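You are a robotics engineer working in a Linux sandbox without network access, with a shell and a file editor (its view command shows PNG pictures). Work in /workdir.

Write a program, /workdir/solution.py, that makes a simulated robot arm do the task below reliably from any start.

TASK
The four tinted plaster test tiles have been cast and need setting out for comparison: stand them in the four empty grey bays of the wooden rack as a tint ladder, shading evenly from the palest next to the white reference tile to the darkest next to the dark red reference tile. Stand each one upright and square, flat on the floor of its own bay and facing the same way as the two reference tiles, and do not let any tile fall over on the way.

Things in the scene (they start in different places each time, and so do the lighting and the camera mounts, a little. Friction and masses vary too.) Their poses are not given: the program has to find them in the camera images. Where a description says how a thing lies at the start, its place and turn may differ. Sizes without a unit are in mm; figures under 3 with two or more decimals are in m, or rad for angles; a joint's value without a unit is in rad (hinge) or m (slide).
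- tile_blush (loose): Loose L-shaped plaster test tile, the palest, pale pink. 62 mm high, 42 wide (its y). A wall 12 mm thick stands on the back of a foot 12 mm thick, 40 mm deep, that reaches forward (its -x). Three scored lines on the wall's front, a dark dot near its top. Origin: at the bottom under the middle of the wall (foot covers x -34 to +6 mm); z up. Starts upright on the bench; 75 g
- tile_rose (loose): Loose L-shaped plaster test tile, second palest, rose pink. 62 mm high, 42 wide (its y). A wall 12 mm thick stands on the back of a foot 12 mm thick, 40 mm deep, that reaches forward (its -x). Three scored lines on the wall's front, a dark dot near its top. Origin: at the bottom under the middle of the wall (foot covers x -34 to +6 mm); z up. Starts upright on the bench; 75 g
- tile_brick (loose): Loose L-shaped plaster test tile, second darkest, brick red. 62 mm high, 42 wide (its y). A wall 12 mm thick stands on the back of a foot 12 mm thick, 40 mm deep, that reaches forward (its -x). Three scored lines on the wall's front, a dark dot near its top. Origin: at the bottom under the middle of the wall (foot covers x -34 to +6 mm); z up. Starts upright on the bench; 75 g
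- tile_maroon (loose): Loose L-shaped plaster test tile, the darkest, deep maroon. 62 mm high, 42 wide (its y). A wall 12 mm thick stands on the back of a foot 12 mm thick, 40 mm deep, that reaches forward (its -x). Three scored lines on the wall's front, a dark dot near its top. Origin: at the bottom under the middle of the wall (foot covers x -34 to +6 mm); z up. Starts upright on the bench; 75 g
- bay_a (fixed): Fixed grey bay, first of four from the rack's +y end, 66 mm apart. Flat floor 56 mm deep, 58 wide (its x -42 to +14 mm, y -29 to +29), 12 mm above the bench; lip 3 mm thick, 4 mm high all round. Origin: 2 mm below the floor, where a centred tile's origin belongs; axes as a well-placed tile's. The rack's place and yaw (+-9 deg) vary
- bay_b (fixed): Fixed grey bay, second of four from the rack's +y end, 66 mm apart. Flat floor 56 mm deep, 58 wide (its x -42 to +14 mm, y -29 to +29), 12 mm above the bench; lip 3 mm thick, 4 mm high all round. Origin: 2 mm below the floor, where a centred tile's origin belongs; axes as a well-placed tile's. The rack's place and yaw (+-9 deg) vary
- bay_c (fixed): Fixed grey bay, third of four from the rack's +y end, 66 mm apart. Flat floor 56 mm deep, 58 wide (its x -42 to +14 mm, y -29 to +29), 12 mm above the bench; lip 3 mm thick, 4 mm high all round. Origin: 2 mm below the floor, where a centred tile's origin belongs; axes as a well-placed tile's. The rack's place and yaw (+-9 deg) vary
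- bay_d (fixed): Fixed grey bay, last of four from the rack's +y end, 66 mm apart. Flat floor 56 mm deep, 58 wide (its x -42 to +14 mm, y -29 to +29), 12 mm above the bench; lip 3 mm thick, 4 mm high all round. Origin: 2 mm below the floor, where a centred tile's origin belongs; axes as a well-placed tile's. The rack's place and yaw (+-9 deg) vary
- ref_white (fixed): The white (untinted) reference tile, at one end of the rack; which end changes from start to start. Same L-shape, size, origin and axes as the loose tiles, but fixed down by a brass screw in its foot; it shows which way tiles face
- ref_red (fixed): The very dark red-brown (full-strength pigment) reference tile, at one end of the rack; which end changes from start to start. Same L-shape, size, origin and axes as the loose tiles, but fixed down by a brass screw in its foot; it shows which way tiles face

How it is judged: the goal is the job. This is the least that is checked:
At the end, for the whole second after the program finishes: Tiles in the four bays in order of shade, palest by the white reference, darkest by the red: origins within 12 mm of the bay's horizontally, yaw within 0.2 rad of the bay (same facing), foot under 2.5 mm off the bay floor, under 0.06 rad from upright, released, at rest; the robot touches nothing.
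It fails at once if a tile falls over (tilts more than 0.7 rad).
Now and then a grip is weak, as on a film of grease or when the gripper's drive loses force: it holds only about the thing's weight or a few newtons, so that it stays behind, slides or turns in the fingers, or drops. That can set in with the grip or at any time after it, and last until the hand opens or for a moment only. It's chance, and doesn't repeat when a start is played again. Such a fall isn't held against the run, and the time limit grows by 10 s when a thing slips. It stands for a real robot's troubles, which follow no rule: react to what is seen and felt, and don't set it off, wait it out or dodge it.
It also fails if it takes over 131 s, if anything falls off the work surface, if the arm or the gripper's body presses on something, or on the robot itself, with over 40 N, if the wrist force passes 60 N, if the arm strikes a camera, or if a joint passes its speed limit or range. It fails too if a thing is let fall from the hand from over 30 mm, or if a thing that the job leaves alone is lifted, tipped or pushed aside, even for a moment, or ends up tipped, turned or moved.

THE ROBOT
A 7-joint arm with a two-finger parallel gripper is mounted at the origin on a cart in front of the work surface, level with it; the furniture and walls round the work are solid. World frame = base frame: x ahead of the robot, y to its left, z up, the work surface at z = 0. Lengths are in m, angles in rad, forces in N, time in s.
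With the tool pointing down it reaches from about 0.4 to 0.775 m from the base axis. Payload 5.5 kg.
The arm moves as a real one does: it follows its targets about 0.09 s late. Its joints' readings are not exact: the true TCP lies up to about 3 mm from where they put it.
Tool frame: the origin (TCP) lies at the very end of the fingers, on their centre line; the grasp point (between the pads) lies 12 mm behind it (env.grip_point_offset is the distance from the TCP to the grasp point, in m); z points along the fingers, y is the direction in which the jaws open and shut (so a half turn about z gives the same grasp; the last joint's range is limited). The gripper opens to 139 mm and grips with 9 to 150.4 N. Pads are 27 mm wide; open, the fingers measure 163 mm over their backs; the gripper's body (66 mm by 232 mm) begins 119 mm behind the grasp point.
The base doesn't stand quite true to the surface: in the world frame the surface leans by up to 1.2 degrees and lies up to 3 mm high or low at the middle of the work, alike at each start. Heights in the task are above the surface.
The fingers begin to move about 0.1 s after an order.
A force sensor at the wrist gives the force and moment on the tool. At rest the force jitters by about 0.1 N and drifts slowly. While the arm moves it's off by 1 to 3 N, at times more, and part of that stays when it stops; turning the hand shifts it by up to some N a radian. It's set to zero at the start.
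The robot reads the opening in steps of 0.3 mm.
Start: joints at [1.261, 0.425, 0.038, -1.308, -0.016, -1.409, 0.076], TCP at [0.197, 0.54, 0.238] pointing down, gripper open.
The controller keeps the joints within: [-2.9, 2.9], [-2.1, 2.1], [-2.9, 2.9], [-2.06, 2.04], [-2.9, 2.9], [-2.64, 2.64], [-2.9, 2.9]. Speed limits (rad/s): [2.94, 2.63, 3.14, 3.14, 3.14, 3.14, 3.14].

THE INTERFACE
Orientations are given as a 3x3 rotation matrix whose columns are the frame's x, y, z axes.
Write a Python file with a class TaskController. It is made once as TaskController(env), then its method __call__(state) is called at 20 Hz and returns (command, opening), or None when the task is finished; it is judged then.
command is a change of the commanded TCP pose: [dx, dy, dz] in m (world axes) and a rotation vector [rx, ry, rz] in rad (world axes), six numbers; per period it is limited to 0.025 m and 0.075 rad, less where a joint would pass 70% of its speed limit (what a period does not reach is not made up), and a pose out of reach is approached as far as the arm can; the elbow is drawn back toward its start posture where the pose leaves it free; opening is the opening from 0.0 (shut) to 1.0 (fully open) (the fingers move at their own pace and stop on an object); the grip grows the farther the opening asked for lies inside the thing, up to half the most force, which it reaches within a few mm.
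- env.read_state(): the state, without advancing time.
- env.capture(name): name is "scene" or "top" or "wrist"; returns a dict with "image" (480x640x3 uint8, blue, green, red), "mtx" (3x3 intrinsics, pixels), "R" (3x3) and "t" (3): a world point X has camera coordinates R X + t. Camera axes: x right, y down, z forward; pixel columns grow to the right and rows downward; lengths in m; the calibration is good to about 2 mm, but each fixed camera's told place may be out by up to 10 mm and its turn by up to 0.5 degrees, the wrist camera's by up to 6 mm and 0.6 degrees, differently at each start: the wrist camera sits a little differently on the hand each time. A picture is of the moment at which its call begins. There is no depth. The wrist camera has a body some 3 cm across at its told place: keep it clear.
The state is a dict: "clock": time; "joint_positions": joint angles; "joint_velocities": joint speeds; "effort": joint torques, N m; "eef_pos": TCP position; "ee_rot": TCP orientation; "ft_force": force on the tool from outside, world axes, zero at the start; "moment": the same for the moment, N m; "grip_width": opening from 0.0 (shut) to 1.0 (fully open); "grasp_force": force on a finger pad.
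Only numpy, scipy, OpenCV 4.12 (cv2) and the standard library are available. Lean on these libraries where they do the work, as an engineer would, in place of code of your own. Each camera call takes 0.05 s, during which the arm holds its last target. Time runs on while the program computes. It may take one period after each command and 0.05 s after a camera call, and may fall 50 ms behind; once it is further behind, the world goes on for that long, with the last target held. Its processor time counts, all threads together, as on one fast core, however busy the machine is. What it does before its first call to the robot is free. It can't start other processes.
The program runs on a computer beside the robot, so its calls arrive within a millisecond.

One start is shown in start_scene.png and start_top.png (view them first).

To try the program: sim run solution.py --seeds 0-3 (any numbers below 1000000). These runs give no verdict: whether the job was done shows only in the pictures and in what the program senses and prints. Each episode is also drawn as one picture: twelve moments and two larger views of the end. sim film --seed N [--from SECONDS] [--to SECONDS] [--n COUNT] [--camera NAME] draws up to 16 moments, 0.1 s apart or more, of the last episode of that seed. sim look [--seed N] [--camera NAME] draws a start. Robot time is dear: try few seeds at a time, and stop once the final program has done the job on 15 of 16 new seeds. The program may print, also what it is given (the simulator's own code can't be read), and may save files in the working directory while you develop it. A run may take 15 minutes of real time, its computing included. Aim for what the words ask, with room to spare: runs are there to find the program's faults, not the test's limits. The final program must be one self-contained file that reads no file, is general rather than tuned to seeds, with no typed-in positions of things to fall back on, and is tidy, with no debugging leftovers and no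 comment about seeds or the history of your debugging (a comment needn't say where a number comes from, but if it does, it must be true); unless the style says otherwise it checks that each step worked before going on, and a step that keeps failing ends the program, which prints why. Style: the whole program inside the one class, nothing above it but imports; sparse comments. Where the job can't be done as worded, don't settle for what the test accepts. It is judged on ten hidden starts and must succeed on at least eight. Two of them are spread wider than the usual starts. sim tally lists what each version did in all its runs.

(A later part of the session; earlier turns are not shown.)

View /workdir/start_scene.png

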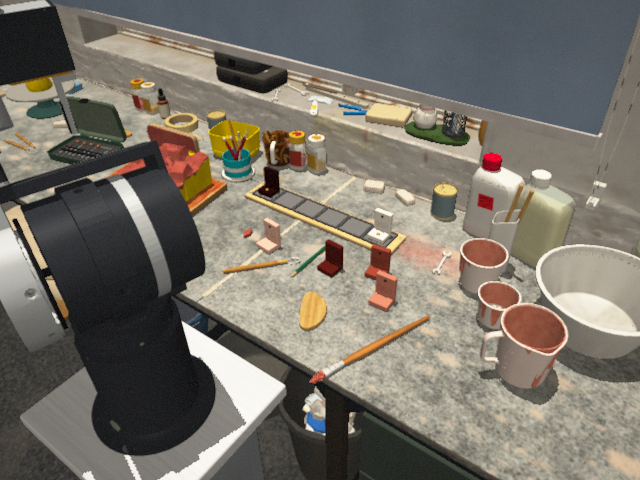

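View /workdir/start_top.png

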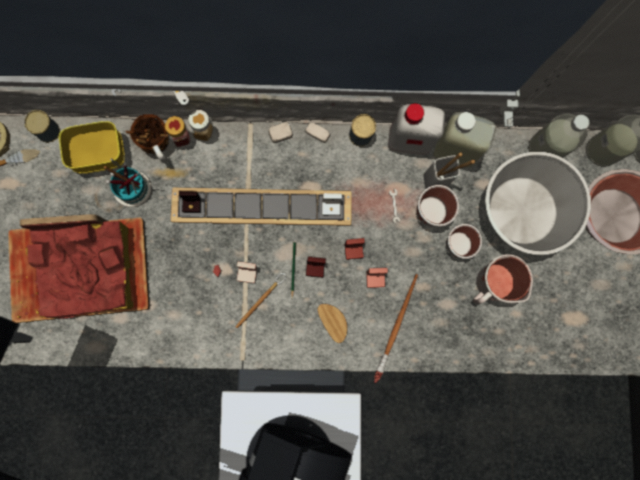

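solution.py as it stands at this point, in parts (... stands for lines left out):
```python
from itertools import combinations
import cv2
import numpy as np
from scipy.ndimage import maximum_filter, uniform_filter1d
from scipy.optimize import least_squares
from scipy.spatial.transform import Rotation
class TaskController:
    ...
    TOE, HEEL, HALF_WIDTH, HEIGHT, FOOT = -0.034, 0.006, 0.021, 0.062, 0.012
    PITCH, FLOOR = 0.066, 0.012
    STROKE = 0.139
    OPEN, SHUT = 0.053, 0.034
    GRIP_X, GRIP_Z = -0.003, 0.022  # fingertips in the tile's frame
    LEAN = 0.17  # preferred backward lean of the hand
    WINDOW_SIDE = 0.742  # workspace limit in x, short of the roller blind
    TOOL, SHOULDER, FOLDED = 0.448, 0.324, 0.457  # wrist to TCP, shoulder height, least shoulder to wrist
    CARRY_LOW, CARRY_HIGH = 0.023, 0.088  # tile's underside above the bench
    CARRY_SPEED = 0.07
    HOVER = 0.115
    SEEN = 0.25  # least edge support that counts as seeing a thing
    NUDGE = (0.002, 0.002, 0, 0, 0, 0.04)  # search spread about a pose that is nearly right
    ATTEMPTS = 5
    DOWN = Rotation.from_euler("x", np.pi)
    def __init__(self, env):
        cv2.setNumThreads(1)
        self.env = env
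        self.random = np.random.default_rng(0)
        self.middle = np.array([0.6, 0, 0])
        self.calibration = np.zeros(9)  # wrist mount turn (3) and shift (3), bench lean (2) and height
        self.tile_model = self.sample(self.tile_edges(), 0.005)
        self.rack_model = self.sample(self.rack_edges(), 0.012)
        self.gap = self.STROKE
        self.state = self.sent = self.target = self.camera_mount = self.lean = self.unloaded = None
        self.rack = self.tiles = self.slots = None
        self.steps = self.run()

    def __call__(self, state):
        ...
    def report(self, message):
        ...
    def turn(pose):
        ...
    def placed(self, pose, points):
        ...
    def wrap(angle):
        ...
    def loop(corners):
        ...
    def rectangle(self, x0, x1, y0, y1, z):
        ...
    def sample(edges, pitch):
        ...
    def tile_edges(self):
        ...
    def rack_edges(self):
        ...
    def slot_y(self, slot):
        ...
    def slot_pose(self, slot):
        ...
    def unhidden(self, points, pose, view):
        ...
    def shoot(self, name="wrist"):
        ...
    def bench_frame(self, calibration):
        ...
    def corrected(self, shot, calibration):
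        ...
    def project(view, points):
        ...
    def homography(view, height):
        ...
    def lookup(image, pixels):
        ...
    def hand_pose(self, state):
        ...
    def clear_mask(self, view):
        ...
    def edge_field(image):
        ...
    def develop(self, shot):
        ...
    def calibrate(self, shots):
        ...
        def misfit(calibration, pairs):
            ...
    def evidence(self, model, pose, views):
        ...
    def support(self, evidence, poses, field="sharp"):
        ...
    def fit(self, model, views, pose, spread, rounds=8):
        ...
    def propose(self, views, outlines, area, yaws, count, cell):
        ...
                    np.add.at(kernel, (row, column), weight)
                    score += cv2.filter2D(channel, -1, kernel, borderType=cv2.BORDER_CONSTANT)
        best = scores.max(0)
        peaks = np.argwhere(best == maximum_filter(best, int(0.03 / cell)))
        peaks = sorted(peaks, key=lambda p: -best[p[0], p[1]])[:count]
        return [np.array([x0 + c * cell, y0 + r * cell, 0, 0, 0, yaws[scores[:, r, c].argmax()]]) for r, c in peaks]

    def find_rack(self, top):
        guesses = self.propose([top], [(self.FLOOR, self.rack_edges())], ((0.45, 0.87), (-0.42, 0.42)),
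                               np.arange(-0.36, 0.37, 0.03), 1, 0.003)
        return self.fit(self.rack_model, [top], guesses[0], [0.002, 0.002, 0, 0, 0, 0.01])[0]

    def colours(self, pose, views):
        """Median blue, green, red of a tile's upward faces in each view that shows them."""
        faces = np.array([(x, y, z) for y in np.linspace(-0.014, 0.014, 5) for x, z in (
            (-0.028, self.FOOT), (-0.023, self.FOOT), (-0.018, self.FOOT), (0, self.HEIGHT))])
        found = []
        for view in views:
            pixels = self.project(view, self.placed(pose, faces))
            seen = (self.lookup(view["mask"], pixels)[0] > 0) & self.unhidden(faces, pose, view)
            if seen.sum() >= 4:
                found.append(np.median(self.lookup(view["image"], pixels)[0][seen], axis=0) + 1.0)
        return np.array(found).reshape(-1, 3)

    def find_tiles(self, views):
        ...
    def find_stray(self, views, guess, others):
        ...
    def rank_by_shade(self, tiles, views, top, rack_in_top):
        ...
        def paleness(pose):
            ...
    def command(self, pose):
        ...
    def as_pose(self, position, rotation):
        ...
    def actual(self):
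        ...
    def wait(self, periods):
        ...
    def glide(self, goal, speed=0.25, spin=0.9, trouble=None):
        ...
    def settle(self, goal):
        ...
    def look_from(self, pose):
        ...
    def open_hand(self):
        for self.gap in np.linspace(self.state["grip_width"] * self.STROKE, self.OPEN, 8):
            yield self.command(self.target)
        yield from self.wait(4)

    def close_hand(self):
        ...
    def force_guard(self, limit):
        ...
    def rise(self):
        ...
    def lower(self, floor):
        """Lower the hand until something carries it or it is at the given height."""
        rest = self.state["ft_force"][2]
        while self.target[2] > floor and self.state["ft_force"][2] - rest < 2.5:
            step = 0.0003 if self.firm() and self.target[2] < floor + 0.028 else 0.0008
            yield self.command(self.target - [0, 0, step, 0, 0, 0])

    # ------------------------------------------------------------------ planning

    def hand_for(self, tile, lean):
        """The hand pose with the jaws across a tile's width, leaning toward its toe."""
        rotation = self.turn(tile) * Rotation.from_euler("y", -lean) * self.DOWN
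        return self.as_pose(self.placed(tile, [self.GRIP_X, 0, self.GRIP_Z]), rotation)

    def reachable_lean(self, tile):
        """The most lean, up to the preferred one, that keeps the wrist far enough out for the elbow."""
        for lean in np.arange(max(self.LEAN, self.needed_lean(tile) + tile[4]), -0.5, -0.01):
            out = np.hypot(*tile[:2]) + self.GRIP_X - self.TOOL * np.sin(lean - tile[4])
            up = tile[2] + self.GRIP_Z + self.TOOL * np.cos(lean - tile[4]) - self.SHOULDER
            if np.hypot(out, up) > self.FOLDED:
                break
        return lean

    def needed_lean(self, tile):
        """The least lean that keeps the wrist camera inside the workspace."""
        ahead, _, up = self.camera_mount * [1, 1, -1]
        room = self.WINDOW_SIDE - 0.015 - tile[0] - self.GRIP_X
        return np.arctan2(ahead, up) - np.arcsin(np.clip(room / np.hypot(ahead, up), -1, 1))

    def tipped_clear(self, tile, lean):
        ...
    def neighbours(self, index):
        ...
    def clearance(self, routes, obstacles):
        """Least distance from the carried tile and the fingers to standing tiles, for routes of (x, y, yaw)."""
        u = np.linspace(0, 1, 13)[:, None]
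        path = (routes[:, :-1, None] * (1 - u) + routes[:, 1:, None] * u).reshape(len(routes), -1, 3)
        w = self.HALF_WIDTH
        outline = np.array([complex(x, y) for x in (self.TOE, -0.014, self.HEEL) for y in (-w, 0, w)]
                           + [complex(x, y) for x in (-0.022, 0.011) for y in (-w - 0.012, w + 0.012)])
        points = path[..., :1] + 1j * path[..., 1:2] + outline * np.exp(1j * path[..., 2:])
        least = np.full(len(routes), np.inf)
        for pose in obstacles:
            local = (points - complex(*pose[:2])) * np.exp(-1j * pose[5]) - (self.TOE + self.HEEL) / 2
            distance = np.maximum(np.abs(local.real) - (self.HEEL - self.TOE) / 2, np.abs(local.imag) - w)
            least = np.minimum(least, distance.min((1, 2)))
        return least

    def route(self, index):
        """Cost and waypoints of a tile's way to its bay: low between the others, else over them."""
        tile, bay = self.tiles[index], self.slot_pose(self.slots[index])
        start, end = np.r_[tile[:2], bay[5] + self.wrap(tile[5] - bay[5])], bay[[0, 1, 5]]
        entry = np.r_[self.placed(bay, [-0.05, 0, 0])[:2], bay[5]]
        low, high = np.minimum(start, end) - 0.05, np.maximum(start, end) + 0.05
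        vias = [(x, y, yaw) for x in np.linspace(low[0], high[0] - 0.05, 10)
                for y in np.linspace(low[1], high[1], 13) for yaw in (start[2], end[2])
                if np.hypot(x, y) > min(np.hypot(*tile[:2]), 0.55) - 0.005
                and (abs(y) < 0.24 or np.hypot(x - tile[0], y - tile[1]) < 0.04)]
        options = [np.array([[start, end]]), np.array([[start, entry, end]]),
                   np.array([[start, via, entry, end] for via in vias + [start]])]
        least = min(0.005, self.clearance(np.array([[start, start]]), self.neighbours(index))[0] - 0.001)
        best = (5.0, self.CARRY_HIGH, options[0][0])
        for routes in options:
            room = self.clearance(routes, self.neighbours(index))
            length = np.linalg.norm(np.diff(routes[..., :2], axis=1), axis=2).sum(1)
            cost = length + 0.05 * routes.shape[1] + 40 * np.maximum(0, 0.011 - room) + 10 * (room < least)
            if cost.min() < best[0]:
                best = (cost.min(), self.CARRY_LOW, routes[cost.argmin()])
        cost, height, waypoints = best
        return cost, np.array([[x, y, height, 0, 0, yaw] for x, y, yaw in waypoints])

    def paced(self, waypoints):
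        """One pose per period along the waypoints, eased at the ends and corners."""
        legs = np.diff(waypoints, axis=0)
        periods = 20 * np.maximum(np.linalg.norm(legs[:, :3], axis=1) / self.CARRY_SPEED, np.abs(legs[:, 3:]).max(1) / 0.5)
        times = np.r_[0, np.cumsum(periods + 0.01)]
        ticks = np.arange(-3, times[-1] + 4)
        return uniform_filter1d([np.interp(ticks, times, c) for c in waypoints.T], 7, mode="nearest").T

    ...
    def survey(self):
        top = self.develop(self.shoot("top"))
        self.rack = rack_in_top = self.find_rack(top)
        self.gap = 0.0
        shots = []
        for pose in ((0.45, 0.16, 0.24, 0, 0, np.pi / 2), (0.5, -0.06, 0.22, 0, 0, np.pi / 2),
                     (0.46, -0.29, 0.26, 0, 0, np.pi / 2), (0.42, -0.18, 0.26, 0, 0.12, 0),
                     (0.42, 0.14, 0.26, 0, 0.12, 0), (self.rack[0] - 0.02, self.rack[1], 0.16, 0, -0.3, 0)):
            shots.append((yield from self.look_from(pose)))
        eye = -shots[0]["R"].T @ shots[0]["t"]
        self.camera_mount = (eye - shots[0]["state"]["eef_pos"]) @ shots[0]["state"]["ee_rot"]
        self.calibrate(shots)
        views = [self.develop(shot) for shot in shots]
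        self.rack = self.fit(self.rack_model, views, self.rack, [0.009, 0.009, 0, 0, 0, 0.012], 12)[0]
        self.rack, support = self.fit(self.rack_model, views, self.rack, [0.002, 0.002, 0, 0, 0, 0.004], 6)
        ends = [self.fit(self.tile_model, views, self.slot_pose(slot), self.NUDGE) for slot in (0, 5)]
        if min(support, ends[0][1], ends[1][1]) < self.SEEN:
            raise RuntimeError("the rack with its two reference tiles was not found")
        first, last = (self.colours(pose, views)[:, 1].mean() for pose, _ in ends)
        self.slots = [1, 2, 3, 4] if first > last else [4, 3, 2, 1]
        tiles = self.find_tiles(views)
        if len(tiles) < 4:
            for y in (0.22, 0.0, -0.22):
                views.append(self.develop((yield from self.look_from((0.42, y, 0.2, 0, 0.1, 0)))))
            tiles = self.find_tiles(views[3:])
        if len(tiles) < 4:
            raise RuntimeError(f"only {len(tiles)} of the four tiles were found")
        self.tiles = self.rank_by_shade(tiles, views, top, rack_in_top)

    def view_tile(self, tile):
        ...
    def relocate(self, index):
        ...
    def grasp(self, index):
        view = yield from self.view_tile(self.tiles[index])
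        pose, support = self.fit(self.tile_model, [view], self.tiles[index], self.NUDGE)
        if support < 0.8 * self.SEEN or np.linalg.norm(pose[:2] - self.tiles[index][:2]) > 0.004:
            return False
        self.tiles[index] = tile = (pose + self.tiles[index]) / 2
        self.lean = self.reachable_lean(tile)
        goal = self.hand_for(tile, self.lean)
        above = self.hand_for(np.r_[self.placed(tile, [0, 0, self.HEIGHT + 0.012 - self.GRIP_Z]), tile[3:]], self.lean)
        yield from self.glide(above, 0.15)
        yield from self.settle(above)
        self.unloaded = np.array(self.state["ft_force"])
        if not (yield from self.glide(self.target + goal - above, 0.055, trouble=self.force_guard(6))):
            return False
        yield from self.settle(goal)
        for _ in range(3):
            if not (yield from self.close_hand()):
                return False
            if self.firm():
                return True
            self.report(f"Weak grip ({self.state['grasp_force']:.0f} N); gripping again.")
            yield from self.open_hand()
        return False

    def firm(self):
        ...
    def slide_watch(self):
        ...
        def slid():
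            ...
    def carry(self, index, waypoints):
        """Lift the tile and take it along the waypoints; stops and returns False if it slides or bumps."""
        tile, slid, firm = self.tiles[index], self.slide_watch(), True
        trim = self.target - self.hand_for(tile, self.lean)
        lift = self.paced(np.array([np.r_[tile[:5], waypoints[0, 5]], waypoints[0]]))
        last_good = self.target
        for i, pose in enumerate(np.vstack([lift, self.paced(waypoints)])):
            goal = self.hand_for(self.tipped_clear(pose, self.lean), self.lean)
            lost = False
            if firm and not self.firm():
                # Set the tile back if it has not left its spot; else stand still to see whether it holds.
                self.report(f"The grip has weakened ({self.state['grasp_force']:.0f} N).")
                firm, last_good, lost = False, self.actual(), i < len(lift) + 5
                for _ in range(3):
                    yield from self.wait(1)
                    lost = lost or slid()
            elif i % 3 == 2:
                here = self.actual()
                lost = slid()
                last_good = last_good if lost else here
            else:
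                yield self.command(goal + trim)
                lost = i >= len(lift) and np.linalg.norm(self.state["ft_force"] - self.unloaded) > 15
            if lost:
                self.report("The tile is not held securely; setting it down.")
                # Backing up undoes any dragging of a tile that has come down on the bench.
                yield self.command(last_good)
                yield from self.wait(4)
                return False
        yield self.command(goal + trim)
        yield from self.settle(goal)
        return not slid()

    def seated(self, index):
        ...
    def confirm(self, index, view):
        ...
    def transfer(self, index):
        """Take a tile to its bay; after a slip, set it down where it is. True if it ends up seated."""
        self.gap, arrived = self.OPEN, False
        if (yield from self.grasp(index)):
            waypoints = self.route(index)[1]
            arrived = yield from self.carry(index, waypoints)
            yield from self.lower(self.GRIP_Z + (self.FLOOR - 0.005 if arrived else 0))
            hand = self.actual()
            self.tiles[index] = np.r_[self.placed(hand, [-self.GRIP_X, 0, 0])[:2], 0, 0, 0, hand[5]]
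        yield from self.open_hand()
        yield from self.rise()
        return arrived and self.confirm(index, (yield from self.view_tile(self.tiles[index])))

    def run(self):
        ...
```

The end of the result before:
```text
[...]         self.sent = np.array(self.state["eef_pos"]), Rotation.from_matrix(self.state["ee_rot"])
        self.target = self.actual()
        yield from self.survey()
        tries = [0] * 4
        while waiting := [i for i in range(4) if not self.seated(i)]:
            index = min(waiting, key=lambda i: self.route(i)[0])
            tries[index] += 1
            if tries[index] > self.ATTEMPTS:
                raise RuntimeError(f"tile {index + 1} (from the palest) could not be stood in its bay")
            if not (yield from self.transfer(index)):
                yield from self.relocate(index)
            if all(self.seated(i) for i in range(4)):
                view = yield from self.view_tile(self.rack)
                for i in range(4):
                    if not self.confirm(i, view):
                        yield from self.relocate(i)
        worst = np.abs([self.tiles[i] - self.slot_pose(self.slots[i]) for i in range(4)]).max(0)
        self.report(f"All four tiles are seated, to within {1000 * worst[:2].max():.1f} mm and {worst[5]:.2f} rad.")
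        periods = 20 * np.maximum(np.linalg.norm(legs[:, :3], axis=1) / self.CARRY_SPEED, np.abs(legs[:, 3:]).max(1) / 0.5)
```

```bash
cd /workdir; python3 - <<'E'
s=open('solution.py').read()
def rep(a,b):
    global s
    assert a in s,a
    s=s.replace(a,b)
def block(a,b,new):
    global s
    i=s.index(a); j=s.index(b,i) if b else len(s)
    s=s[:i]+new+s[j:]
block("    def reachable_lean","    def needed_lean",'''    def reachable_lean(self, tile, onward=()):
        """The most lean, up to the preferred one, that the elbow allows here and at the poses to come."""
        x, y, z, _, pitch, _ = np.array([tile, *onward]).T
        for lean in np.arange(max(self.LEAN, self.needed_lean(tile) + tile[4]), -0.5, -0.01):
            out = np.hypot(x, y) + self.GRIP_X - self.TOOL * np.sin(lean - pitch)
            up = z + self.GRIP_Z + self.TOOL * np.cos(lean - pitch) - self.SHOULDER
            if np.hypot(out, up).min() > self.FOLDED:
                break
        return lean

''')
rep('''        self.lean = self.reachable_lean(tile)
''','''        self.waypoints = self.route(index)[1]
        self.lean = self.reachable_lean(tile, [*self.paced(self.waypoints), self.slot_pose(self.slots[index])])
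''')
rep('''            waypoints = self.route(index)[1]
            arrived = yield from self.carry(index, waypoints)''','''            arrived = yield from self.carry(index, self.waypoints)''')
rep("self.rack = self.tiles = self.slots = None","self.rack = self.tiles = self.slots = self.waypoints = None")
rep("np.linspace(0, 1, 13)[:, None]","np.linspace(0, 1, 30)[:, None]")
rep("[-0.05, 0, 0])[:2], bay[5]]","[-0.06, 0, 0])[:2], bay[5]]")
rep('''        periods = 20 * np.maximum(np.linalg.norm(legs[:, :3], axis=1) / self.CARRY_SPEED, np.abs(legs[:, 3:]).max(1) / 0.5)
        times = np.r_[0, np.cumsum(periods + 0.01)]
''','''        seconds = np.maximum(np.linalg.norm(legs[:, :3], axis=1) / self.CARRY_SPEED, np.abs(legs[:, 3:]).max(1) / 0.5)
        times = np.r_[0, np.cumsum(20 * seconds + 0.01)]
''')
block("    def find_rack","    def colours",'''    def find_rack(self, views, area, yaws, cell):
        guess = self.propose(views, [(self.FLOOR, self.rack_edges())], area, yaws, 1, cell)[0]
        return self.fit(self.rack_model, views, guess, [0.002, 0.002, 0, 0, 0, 0.008])

''')
rep('''        self.rack = rack_in_top = self.find_rack(top)
''','''        rack_in_top = self.find_rack([top], ((0.4, 0.85), (-0.42, 0.42)), np.arange(-0.36, 0.37, 0.03), 0.003)[0]
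        x, y, yaw = rack_in_top[[0, 1, 5]]
''')
rep("(self.rack[0] - 0.02, self.rack[1], 0.16, 0, -0.3, 0)","(x - 0.02, y, 0.16, 0, -0.3, 0)")
block("        self.rack = self.fit(self.rack_model, views, self.rack, [0.009","        ends =",'''        area = ((x - 0.12, x + 0.1), (y - 0.25, y + 0.25))
        self.rack, support = self.find_rack(views, area, yaw + np.linspace(-0.04, 0.04, 9), 0.002)
''')
rep('''            for y in (0.22, 0.0, -0.22):
                views.append(self.develop((yield from self.look_from((0.42, y, 0.2, 0, 0.1, 0)))))''','''            for side in (0.22, 0.0, -0.22):
                views.append(self.develop((yield from self.look_from((0.42, side, 0.2, 0, 0.1, 0)))))''')
open('solution.py','w').write(s)
E
awk 'length>120' solution.py; sim run solution.py --seeds 1000-1003
```

```text
seed 1000: ran (72.15 s, 2.25 s of it while the program computed)
  peaks (forces smoothed over 0.04 s; joint_speed as a share of its limit): {'wrist_N': 20.66, 'joint_speed': 0.44}
  printed:
     70.8 s  All four tiles are seated, to within 0.9 mm and 0.04 rad.
seed 1001: ran (73.28 s, 2.98 s of it while the program computed)
  peaks (forces smoothed over 0.04 s; joint_speed as a share of its limit): {'wrist_N': 15.35, 'joint_speed': 0.43}
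  printed:
     71.9 s  All four tiles are seated, to within 0.9 mm and 0.04 rad.
seed 1002: stopped at 48.22 s: the force at the wrist passed 60 N (48.22 s, 2.56 s of it while the program computed)
  peaks (forces smoothed over 0.04 s; joint_speed as a share of its limit): {'wrist_N': 60.29, 'joint_speed': 0.42}
  printed:
     47.6 s  The grip has weakened (14 N).
     47.7 s  The tile is not held securely; setting it down.
seed 1003: ran (83.87 s, 3.67 s of it while the program computed)
  peaks (forces smoothed over 0.04 s; joint_speed as a share of its limit): {'wrist_N': 14.41, 'joint_speed': 0.42}
  printed:
     19.1 s  Weak grip (6 N); gripping again.
     20.7 s  Weak grip (6 N); gripping again.
     22.3 s  Weak grip (6 N); gripping again.
     82.5 s  All four tiles are seated, to within 1.3 mm and 0.04 rad.
seed 1000 drawn, picture: /workdir/pics/film_21_1000.png
seed 1001 drawn, picture: /workdir/pics/film_21_1001.png
seed 1002 drawn, picture: /workdir/pics/film_21_1002.png
seed 1003 drawn, picture: /workdir/pics/film_21_1003.png
4 run
```

```bash
cd /workdir; sim film --seed 1002 --from 47.1 --to 48.22 --n 12 --camera wrist; sim film --seed 1002 --from 47.3 --to 48.22 --n 4
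```

```text
picture: /workdir/pics/part_4_1002.png
picture: /workdir/pics/part_5_1002.png
```

View /workdir/pics/part_4_1002.png

View /workdir/pics/part_5_1002.png

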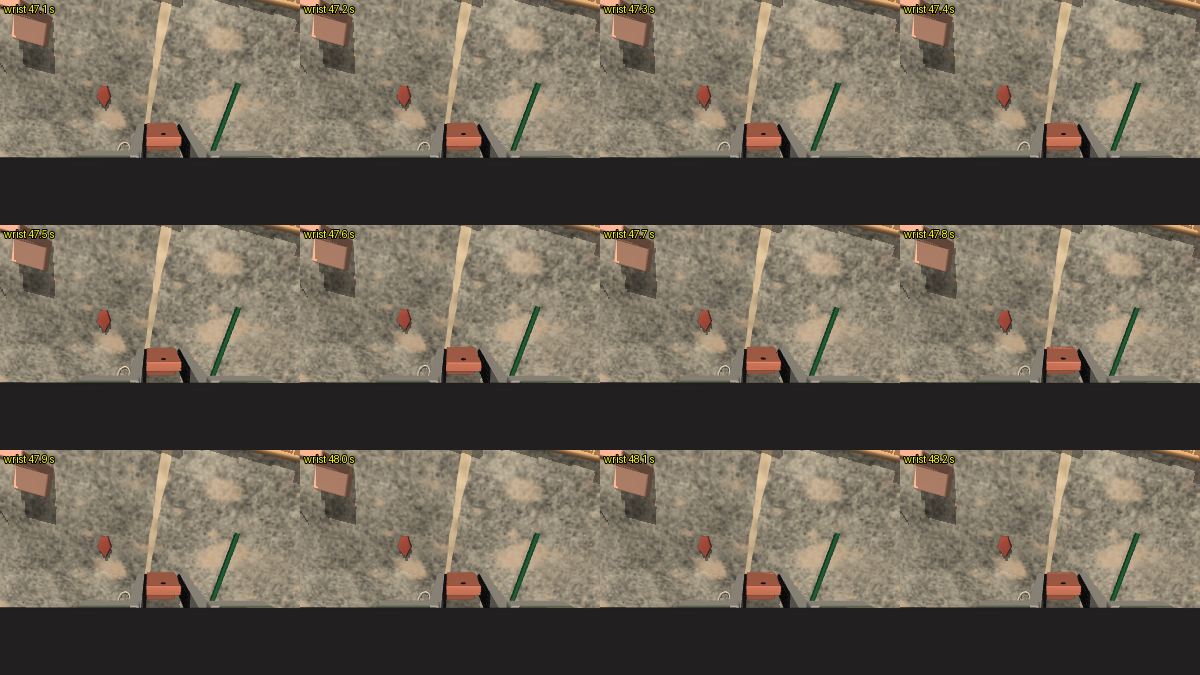

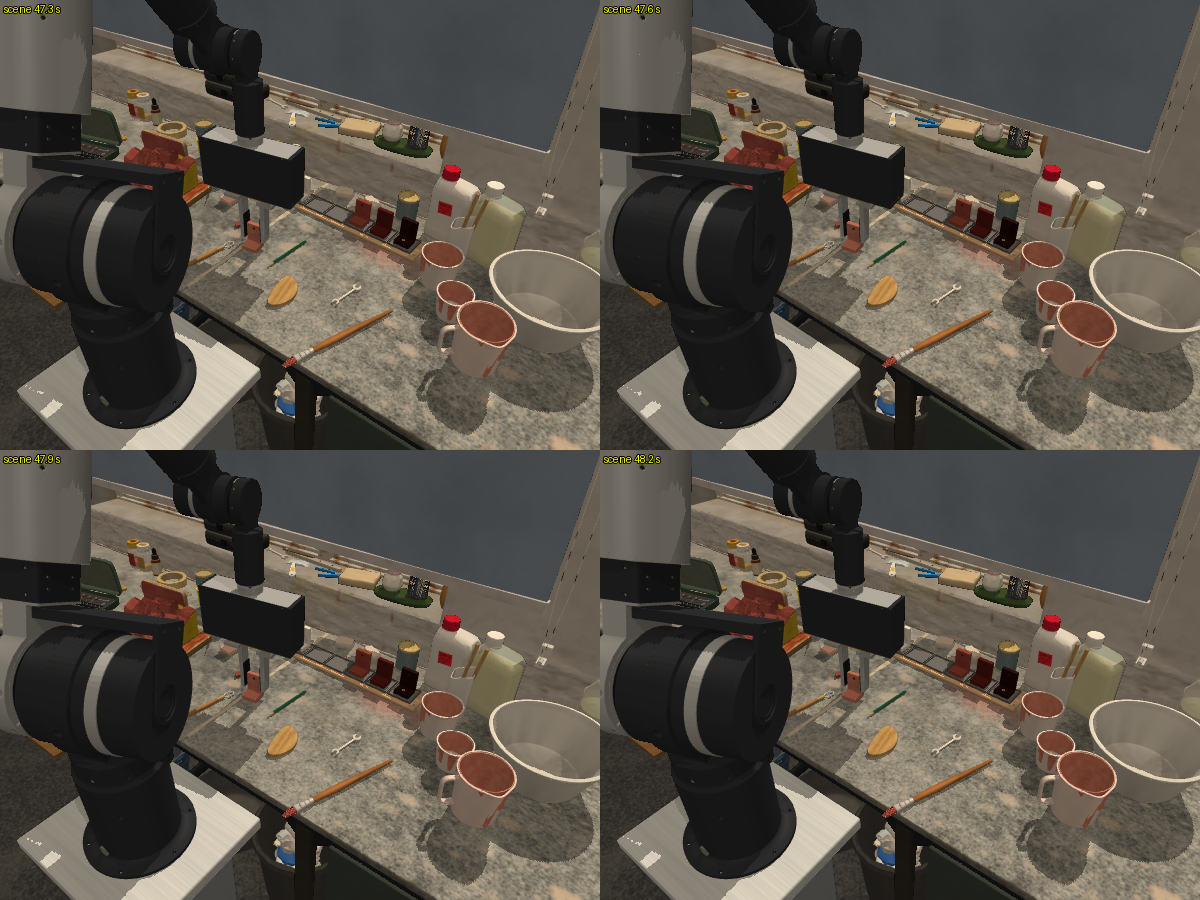

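```bash
cd /workdir; python3 - <<'E'
s=open('solution.py').read()
def rep(a,b):
    global s
    assert a in s,a
    s=s.replace(a,b)
def block(a,b,new):
    global s
    i=s.index(a); j=s.index(b,i) if b else len(s)
    s=s[:i]+new+s[j:]
rep('''                yield self.command(last_good)
                yield from self.wait(4)
''','''                yield from self.glide(np.r_[last_good[:2], self.target[2:]], trouble=self.force_guard(10))
                yield from self.wait(4)
''')
block('''        rest = self.state["ft_force"][2]
        while''',"    # ------------------------------------------------------------------ planning",'''        limit = min(self.state["ft_force"][2] + 2.5, self.unloaded[2] + 5)
        while self.target[2] > floor:
            step = 0.0003 if self.firm() and self.target[2] < floor + 0.028 else 0.0005
            if self.state["ft_force"][2] > limit:
                yield self.command(self.target + [0, 0, 2 * step, 0, 0, 0])
                return
            yield self.command(self.target - [0, 0, step, 0, 0, 0])

''')
rep('''self.OPEN, 8):
            yield self.command(self.target)
        yield from self.wait(4)''','''self.OPEN, 8):
            yield self.command(self.target)
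        yield from self.wait(8)''')
open('solution.py','w').write(s)
E
sim run solution.py --seeds 2000-2003
```

```text
seed 2000: ran (79.31 s, 3.46 s of it while the program computed)
  peaks (forces smoothed over 0.04 s; joint_speed as a share of its limit): {'wrist_N': 14.91, 'joint_speed': 0.42}
  printed:
     77.9 s  All four tiles are seated, to within 1.3 mm and 0.05 rad.
seed 2001: ran (77.02 s, 4.67 s of it while the program computed)
  peaks (forces smoothed over 0.04 s; joint_speed as a share of its limit): {'wrist_N': 14.88, 'joint_speed': 0.42}
  printed:
     75.6 s  All four tiles are seated, to within 1.5 mm and 0.04 rad.
seed 2002: ran (73.13 s, 4.12 s of it while the program computed)
  peaks (forces smoothed over 0.04 s; joint_speed as a share of its limit): {'wrist_N': 20.05, 'joint_speed': 0.42}
  printed:
     71.8 s  All four tiles are seated, to within 0.8 mm and 0.03 rad.
seed 2003: ran (71.38 s, 3.08 s of it while the program computed)
  peaks (forces smoothed over 0.04 s; joint_speed as a share of its limit): {'wrist_N': 13.64, 'joint_speed': 0.42}
  printed:
     70.1 s  All four tiles are seated, to within 1.1 mm and 0.03 rad.
seed 2000 drawn, picture: /workdir/pics/film_25_2000.png
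seed 2001 drawn, picture: /workdir/pics/film_25_2001.png
seed 2002 drawn, picture: /workdir/pics/film_25_2002.png
seed 2003 drawn, picture: /workdir/pics/film_25_2003.png
4 run
```

```bash
cd /workdir; sim run solution.py --seeds 2004-2009 | grep -v drawn
```

```text
seed 2004: ran (92.02 s, 3.82 s of it while the program computed)
  peaks (forces smoothed over 0.04 s; joint_speed as a share of its limit): {'wrist_N': 14.58, 'joint_speed': 0.42}
  printed:
     32.3 s  Weak grip (13 N); gripping again.
     36.9 s  The grip has weakened (18 N).
     37.1 s  The tile is not held securely; setting it down.
     77.9 s  Weak grip (10 N); gripping again.
     90.7 s  All four tiles are seated, to within 0.8 mm and 0.03 rad.
seed 2005: ran (75.18 s, 3.28 s of it while the program computed)
  peaks (forces smoothed over 0.04 s; joint_speed as a share of its limit): {'wrist_N': 13.62, 'joint_speed': 0.42}
  printed:
     61.3 s  Weak grip (3 N); gripping again.
     65.3 s  The grip has weakened (20 N).
     73.8 s  All four tiles are seated, to within 1.0 mm and 0.04 rad.
seed 2006: ran (74.14 s, 3.69 s of it while the program computed)
  peaks (forces smoothed over 0.04 s; joint_speed as a share of its limit): {'wrist_N': 14.23, 'joint_speed': 0.42}
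  printed:
     62.9 s  The grip has weakened (21 N).
     72.8 s  All four tiles are seated, to within 1.0 mm and 0.03 rad.
seed 2007: ran (74.29 s, 3.49 s of it while the program computed)
  peaks (forces smoothed over 0.04 s; joint_speed as a share of its limit): {'wrist_N': 23.57, 'joint_speed': 0.43}
  printed:
     72.9 s  All four tiles are seated, to within 0.9 mm and 0.04 rad.
seed 2008: ran (71.76 s, 2.61 s of it while the program computed)
  peaks (forces smoothed over 0.04 s; joint_speed as a share of its limit): {'wrist_N': 13.89, 'joint_speed': 0.42}
  printed:
     70.5 s  All four tiles are seated, to within 1.0 mm and 0.03 rad.
seed 2009: ran (73.73 s, 3.43 s of it while the program computed)
  peaks (forces smoothed over 0.04 s; joint_speed as a share of its limit): {'wrist_N': 11.59, 'joint_speed': 0.42}
  printed:
     21.3 s  The grip has weakened (14 N).
     21.5 s  The tile is not held securely; setting it down.
     72.4 s  All four tiles are seated, to within 1.3 mm and 0.03 rad.
6 run
```

```bash
cd /workdir; sim run solution.py --seeds 2010-2015 | grep -v drawn; python3 -c "
import cv2,glob,numpy as np
ims=[]
for s in range(2000,2016):
    im=cv2.imread(glob.glob(f'pics/film_*_{s}.png')[0])[675+110:675+310,:600].copy(); cv2.putText(im,str(s),(5,20),0,.7,(0,255,255),2); ims.append(im)
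cv2.imwrite('m.png',np.vstack([np.hstack(ims[i:i+2]) for i in range(0,16,2)]))"
```

View /workdir/m.png

```text
seed 2010: ran (75.16 s, 3.46 s of it while the program computed)
  peaks (forces smoothed over 0.04 s; joint_speed as a share of its limit): {'wrist_N': 15.32, 'joint_speed': 0.48}
  printed:
     73.9 s  All four tiles are seated, to within 1.1 mm and 0.04 rad.
seed 2011: ran (95.68 s, 4.38 s of it while the program computed)
  peaks (forces smoothed over 0.04 s; joint_speed as a share of its limit): {'wrist_N': 21.79, 'joint_speed': 0.52}
  printed:
     19.4 s  The grip has weakened (9 N).
     19.6 s  The tile is not held securely; setting it down.
     33.1 s  The grip has weakened (32 N).
     33.2 s  The tile is not held securely; setting it down.
     94.3 s  All four tiles are seated, to within 0.9 mm and 0.03 rad.
seed 2012: ran (72.9 s, 3.45 s of it while the program computed)
  peaks (forces smoothed over 0.04 s; joint_speed as a share of its limit): {'wrist_N': 12.89, 'joint_speed': 0.42}
  printed:
     71.6 s  All four tiles are seated, to within 0.9 mm and 0.04 rad.
seed 2013: ran (85.19 s, 3.49 s of it while the program computed)
  peaks (forces smoothed over 0.04 s; joint_speed as a share of its limit): {'wrist_N': 10.22, 'joint_speed': 0.49}
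  printed:
     34.7 s  The grip has weakened (19 N).
     62.3 s  The grip has weakened (32 N).
     62.5 s  The tile is not held securely; setting it down.
     83.8 s  All four tiles are seated, to within 0.9 mm and 0.02 rad.
seed 2014: ran (79.1 s, 3.5 s of it while the program computed)
  peaks (forces smoothed over 0.04 s; joint_speed as a share of its limit): {'wrist_N': 17.91, 'joint_speed': 0.42}
  printed:
     64.7 s  Weak grip (17 N); gripping again.
     77.8 s  All four tiles are seated, to within 1.5 mm and 0.03 rad.
seed 2015: ran (71.87 s, 2.72 s of it while the program computed)
  peaks (forces smoothed over 0.04 s; joint_speed as a share of its limit): {'wrist_N': 11.41, 'joint_speed': 0.42}
  printed:
     70.6 s  All four tiles are seated, to within 0.7 mm and 0.04 rad.
6 run
```

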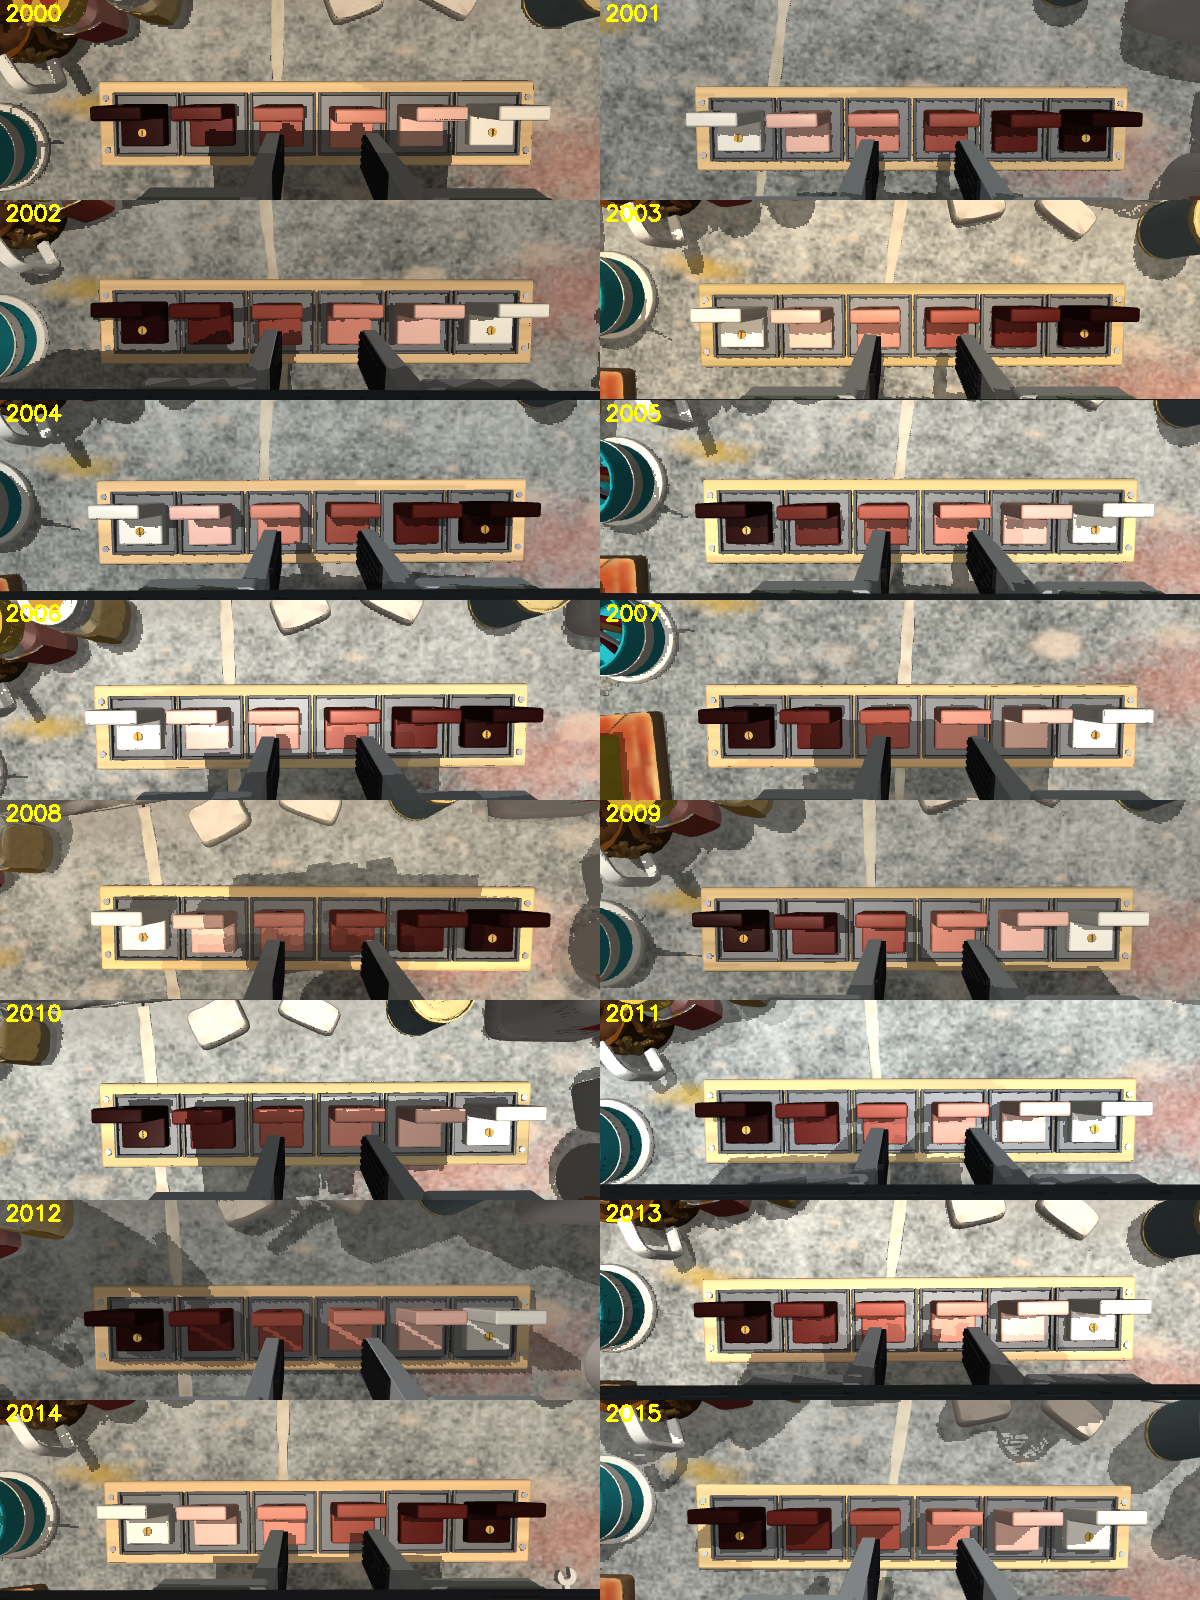

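```bash
cd /workdir; sim tally | cut -c1-220; grep -n -i -e dbg -e seed -e pickle -e 'open(' solution.py; wc -l solution.py
```

```text
version 1, probe.py: 1 runs, on seeds 0; peak wrist force 0 N, highest fall 0 mm, largest shift of a thing to be left alone 0 mm
version 2, probe.py: 2 runs, on seeds 0,4; peak wrist force 4 N, highest fall 0 mm, largest shift of a thing to be left alone 0 mm
version 3, dev.py: 1 runs, on seeds 4; peak wrist force 40 N, highest fall 0 mm, largest shift of a thing to be left alone 0 mm
version 4, dev.py: 1 runs, on seeds 4; peak wrist force 21 N, highest fall 0 mm, largest shift of a thing to be left alone 0 mm
version 5, dev.py: 2 runs, on seeds 11,23; peak wrist force 17 N, highest fall 0 mm, largest shift of a thing to be left alone 0 mm
version 6, dev.py: 6 runs, on seeds 7,13,18,20-21,25; peak wrist force 64 N, highest fall 1 mm, largest shift of a thing to be left alone 0 mm
version 7, dev.py: 2 runs, on seeds 20,25; peak wrist force 17 N, highest fall 0 mm, largest shift of a thing to be left alone 0 mm
version 8, inj.py: 1 runs, on seeds 21; peak wrist force 19 N, highest fall 12 mm, largest shift of a thing to be left alone 0 mm
version 9, inj.py: 1 runs, on seeds 5; peak wrist force 12 N, highest fall 3 mm, largest shift of a thing to be left alone 0 mm
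version 10, solution.py: 4 runs, on seeds 1000-1003; peak wrist force 60 N, highest fall 0 mm, largest shift of a thing to be left alone 0 mm
version 11, solution.py as it stands: 16 runs, on seeds 2000-2015; peak wrist force 24 N, highest fall 0 mm, largest shift of a thing to be left alone 0 mm
695 solution.py
```

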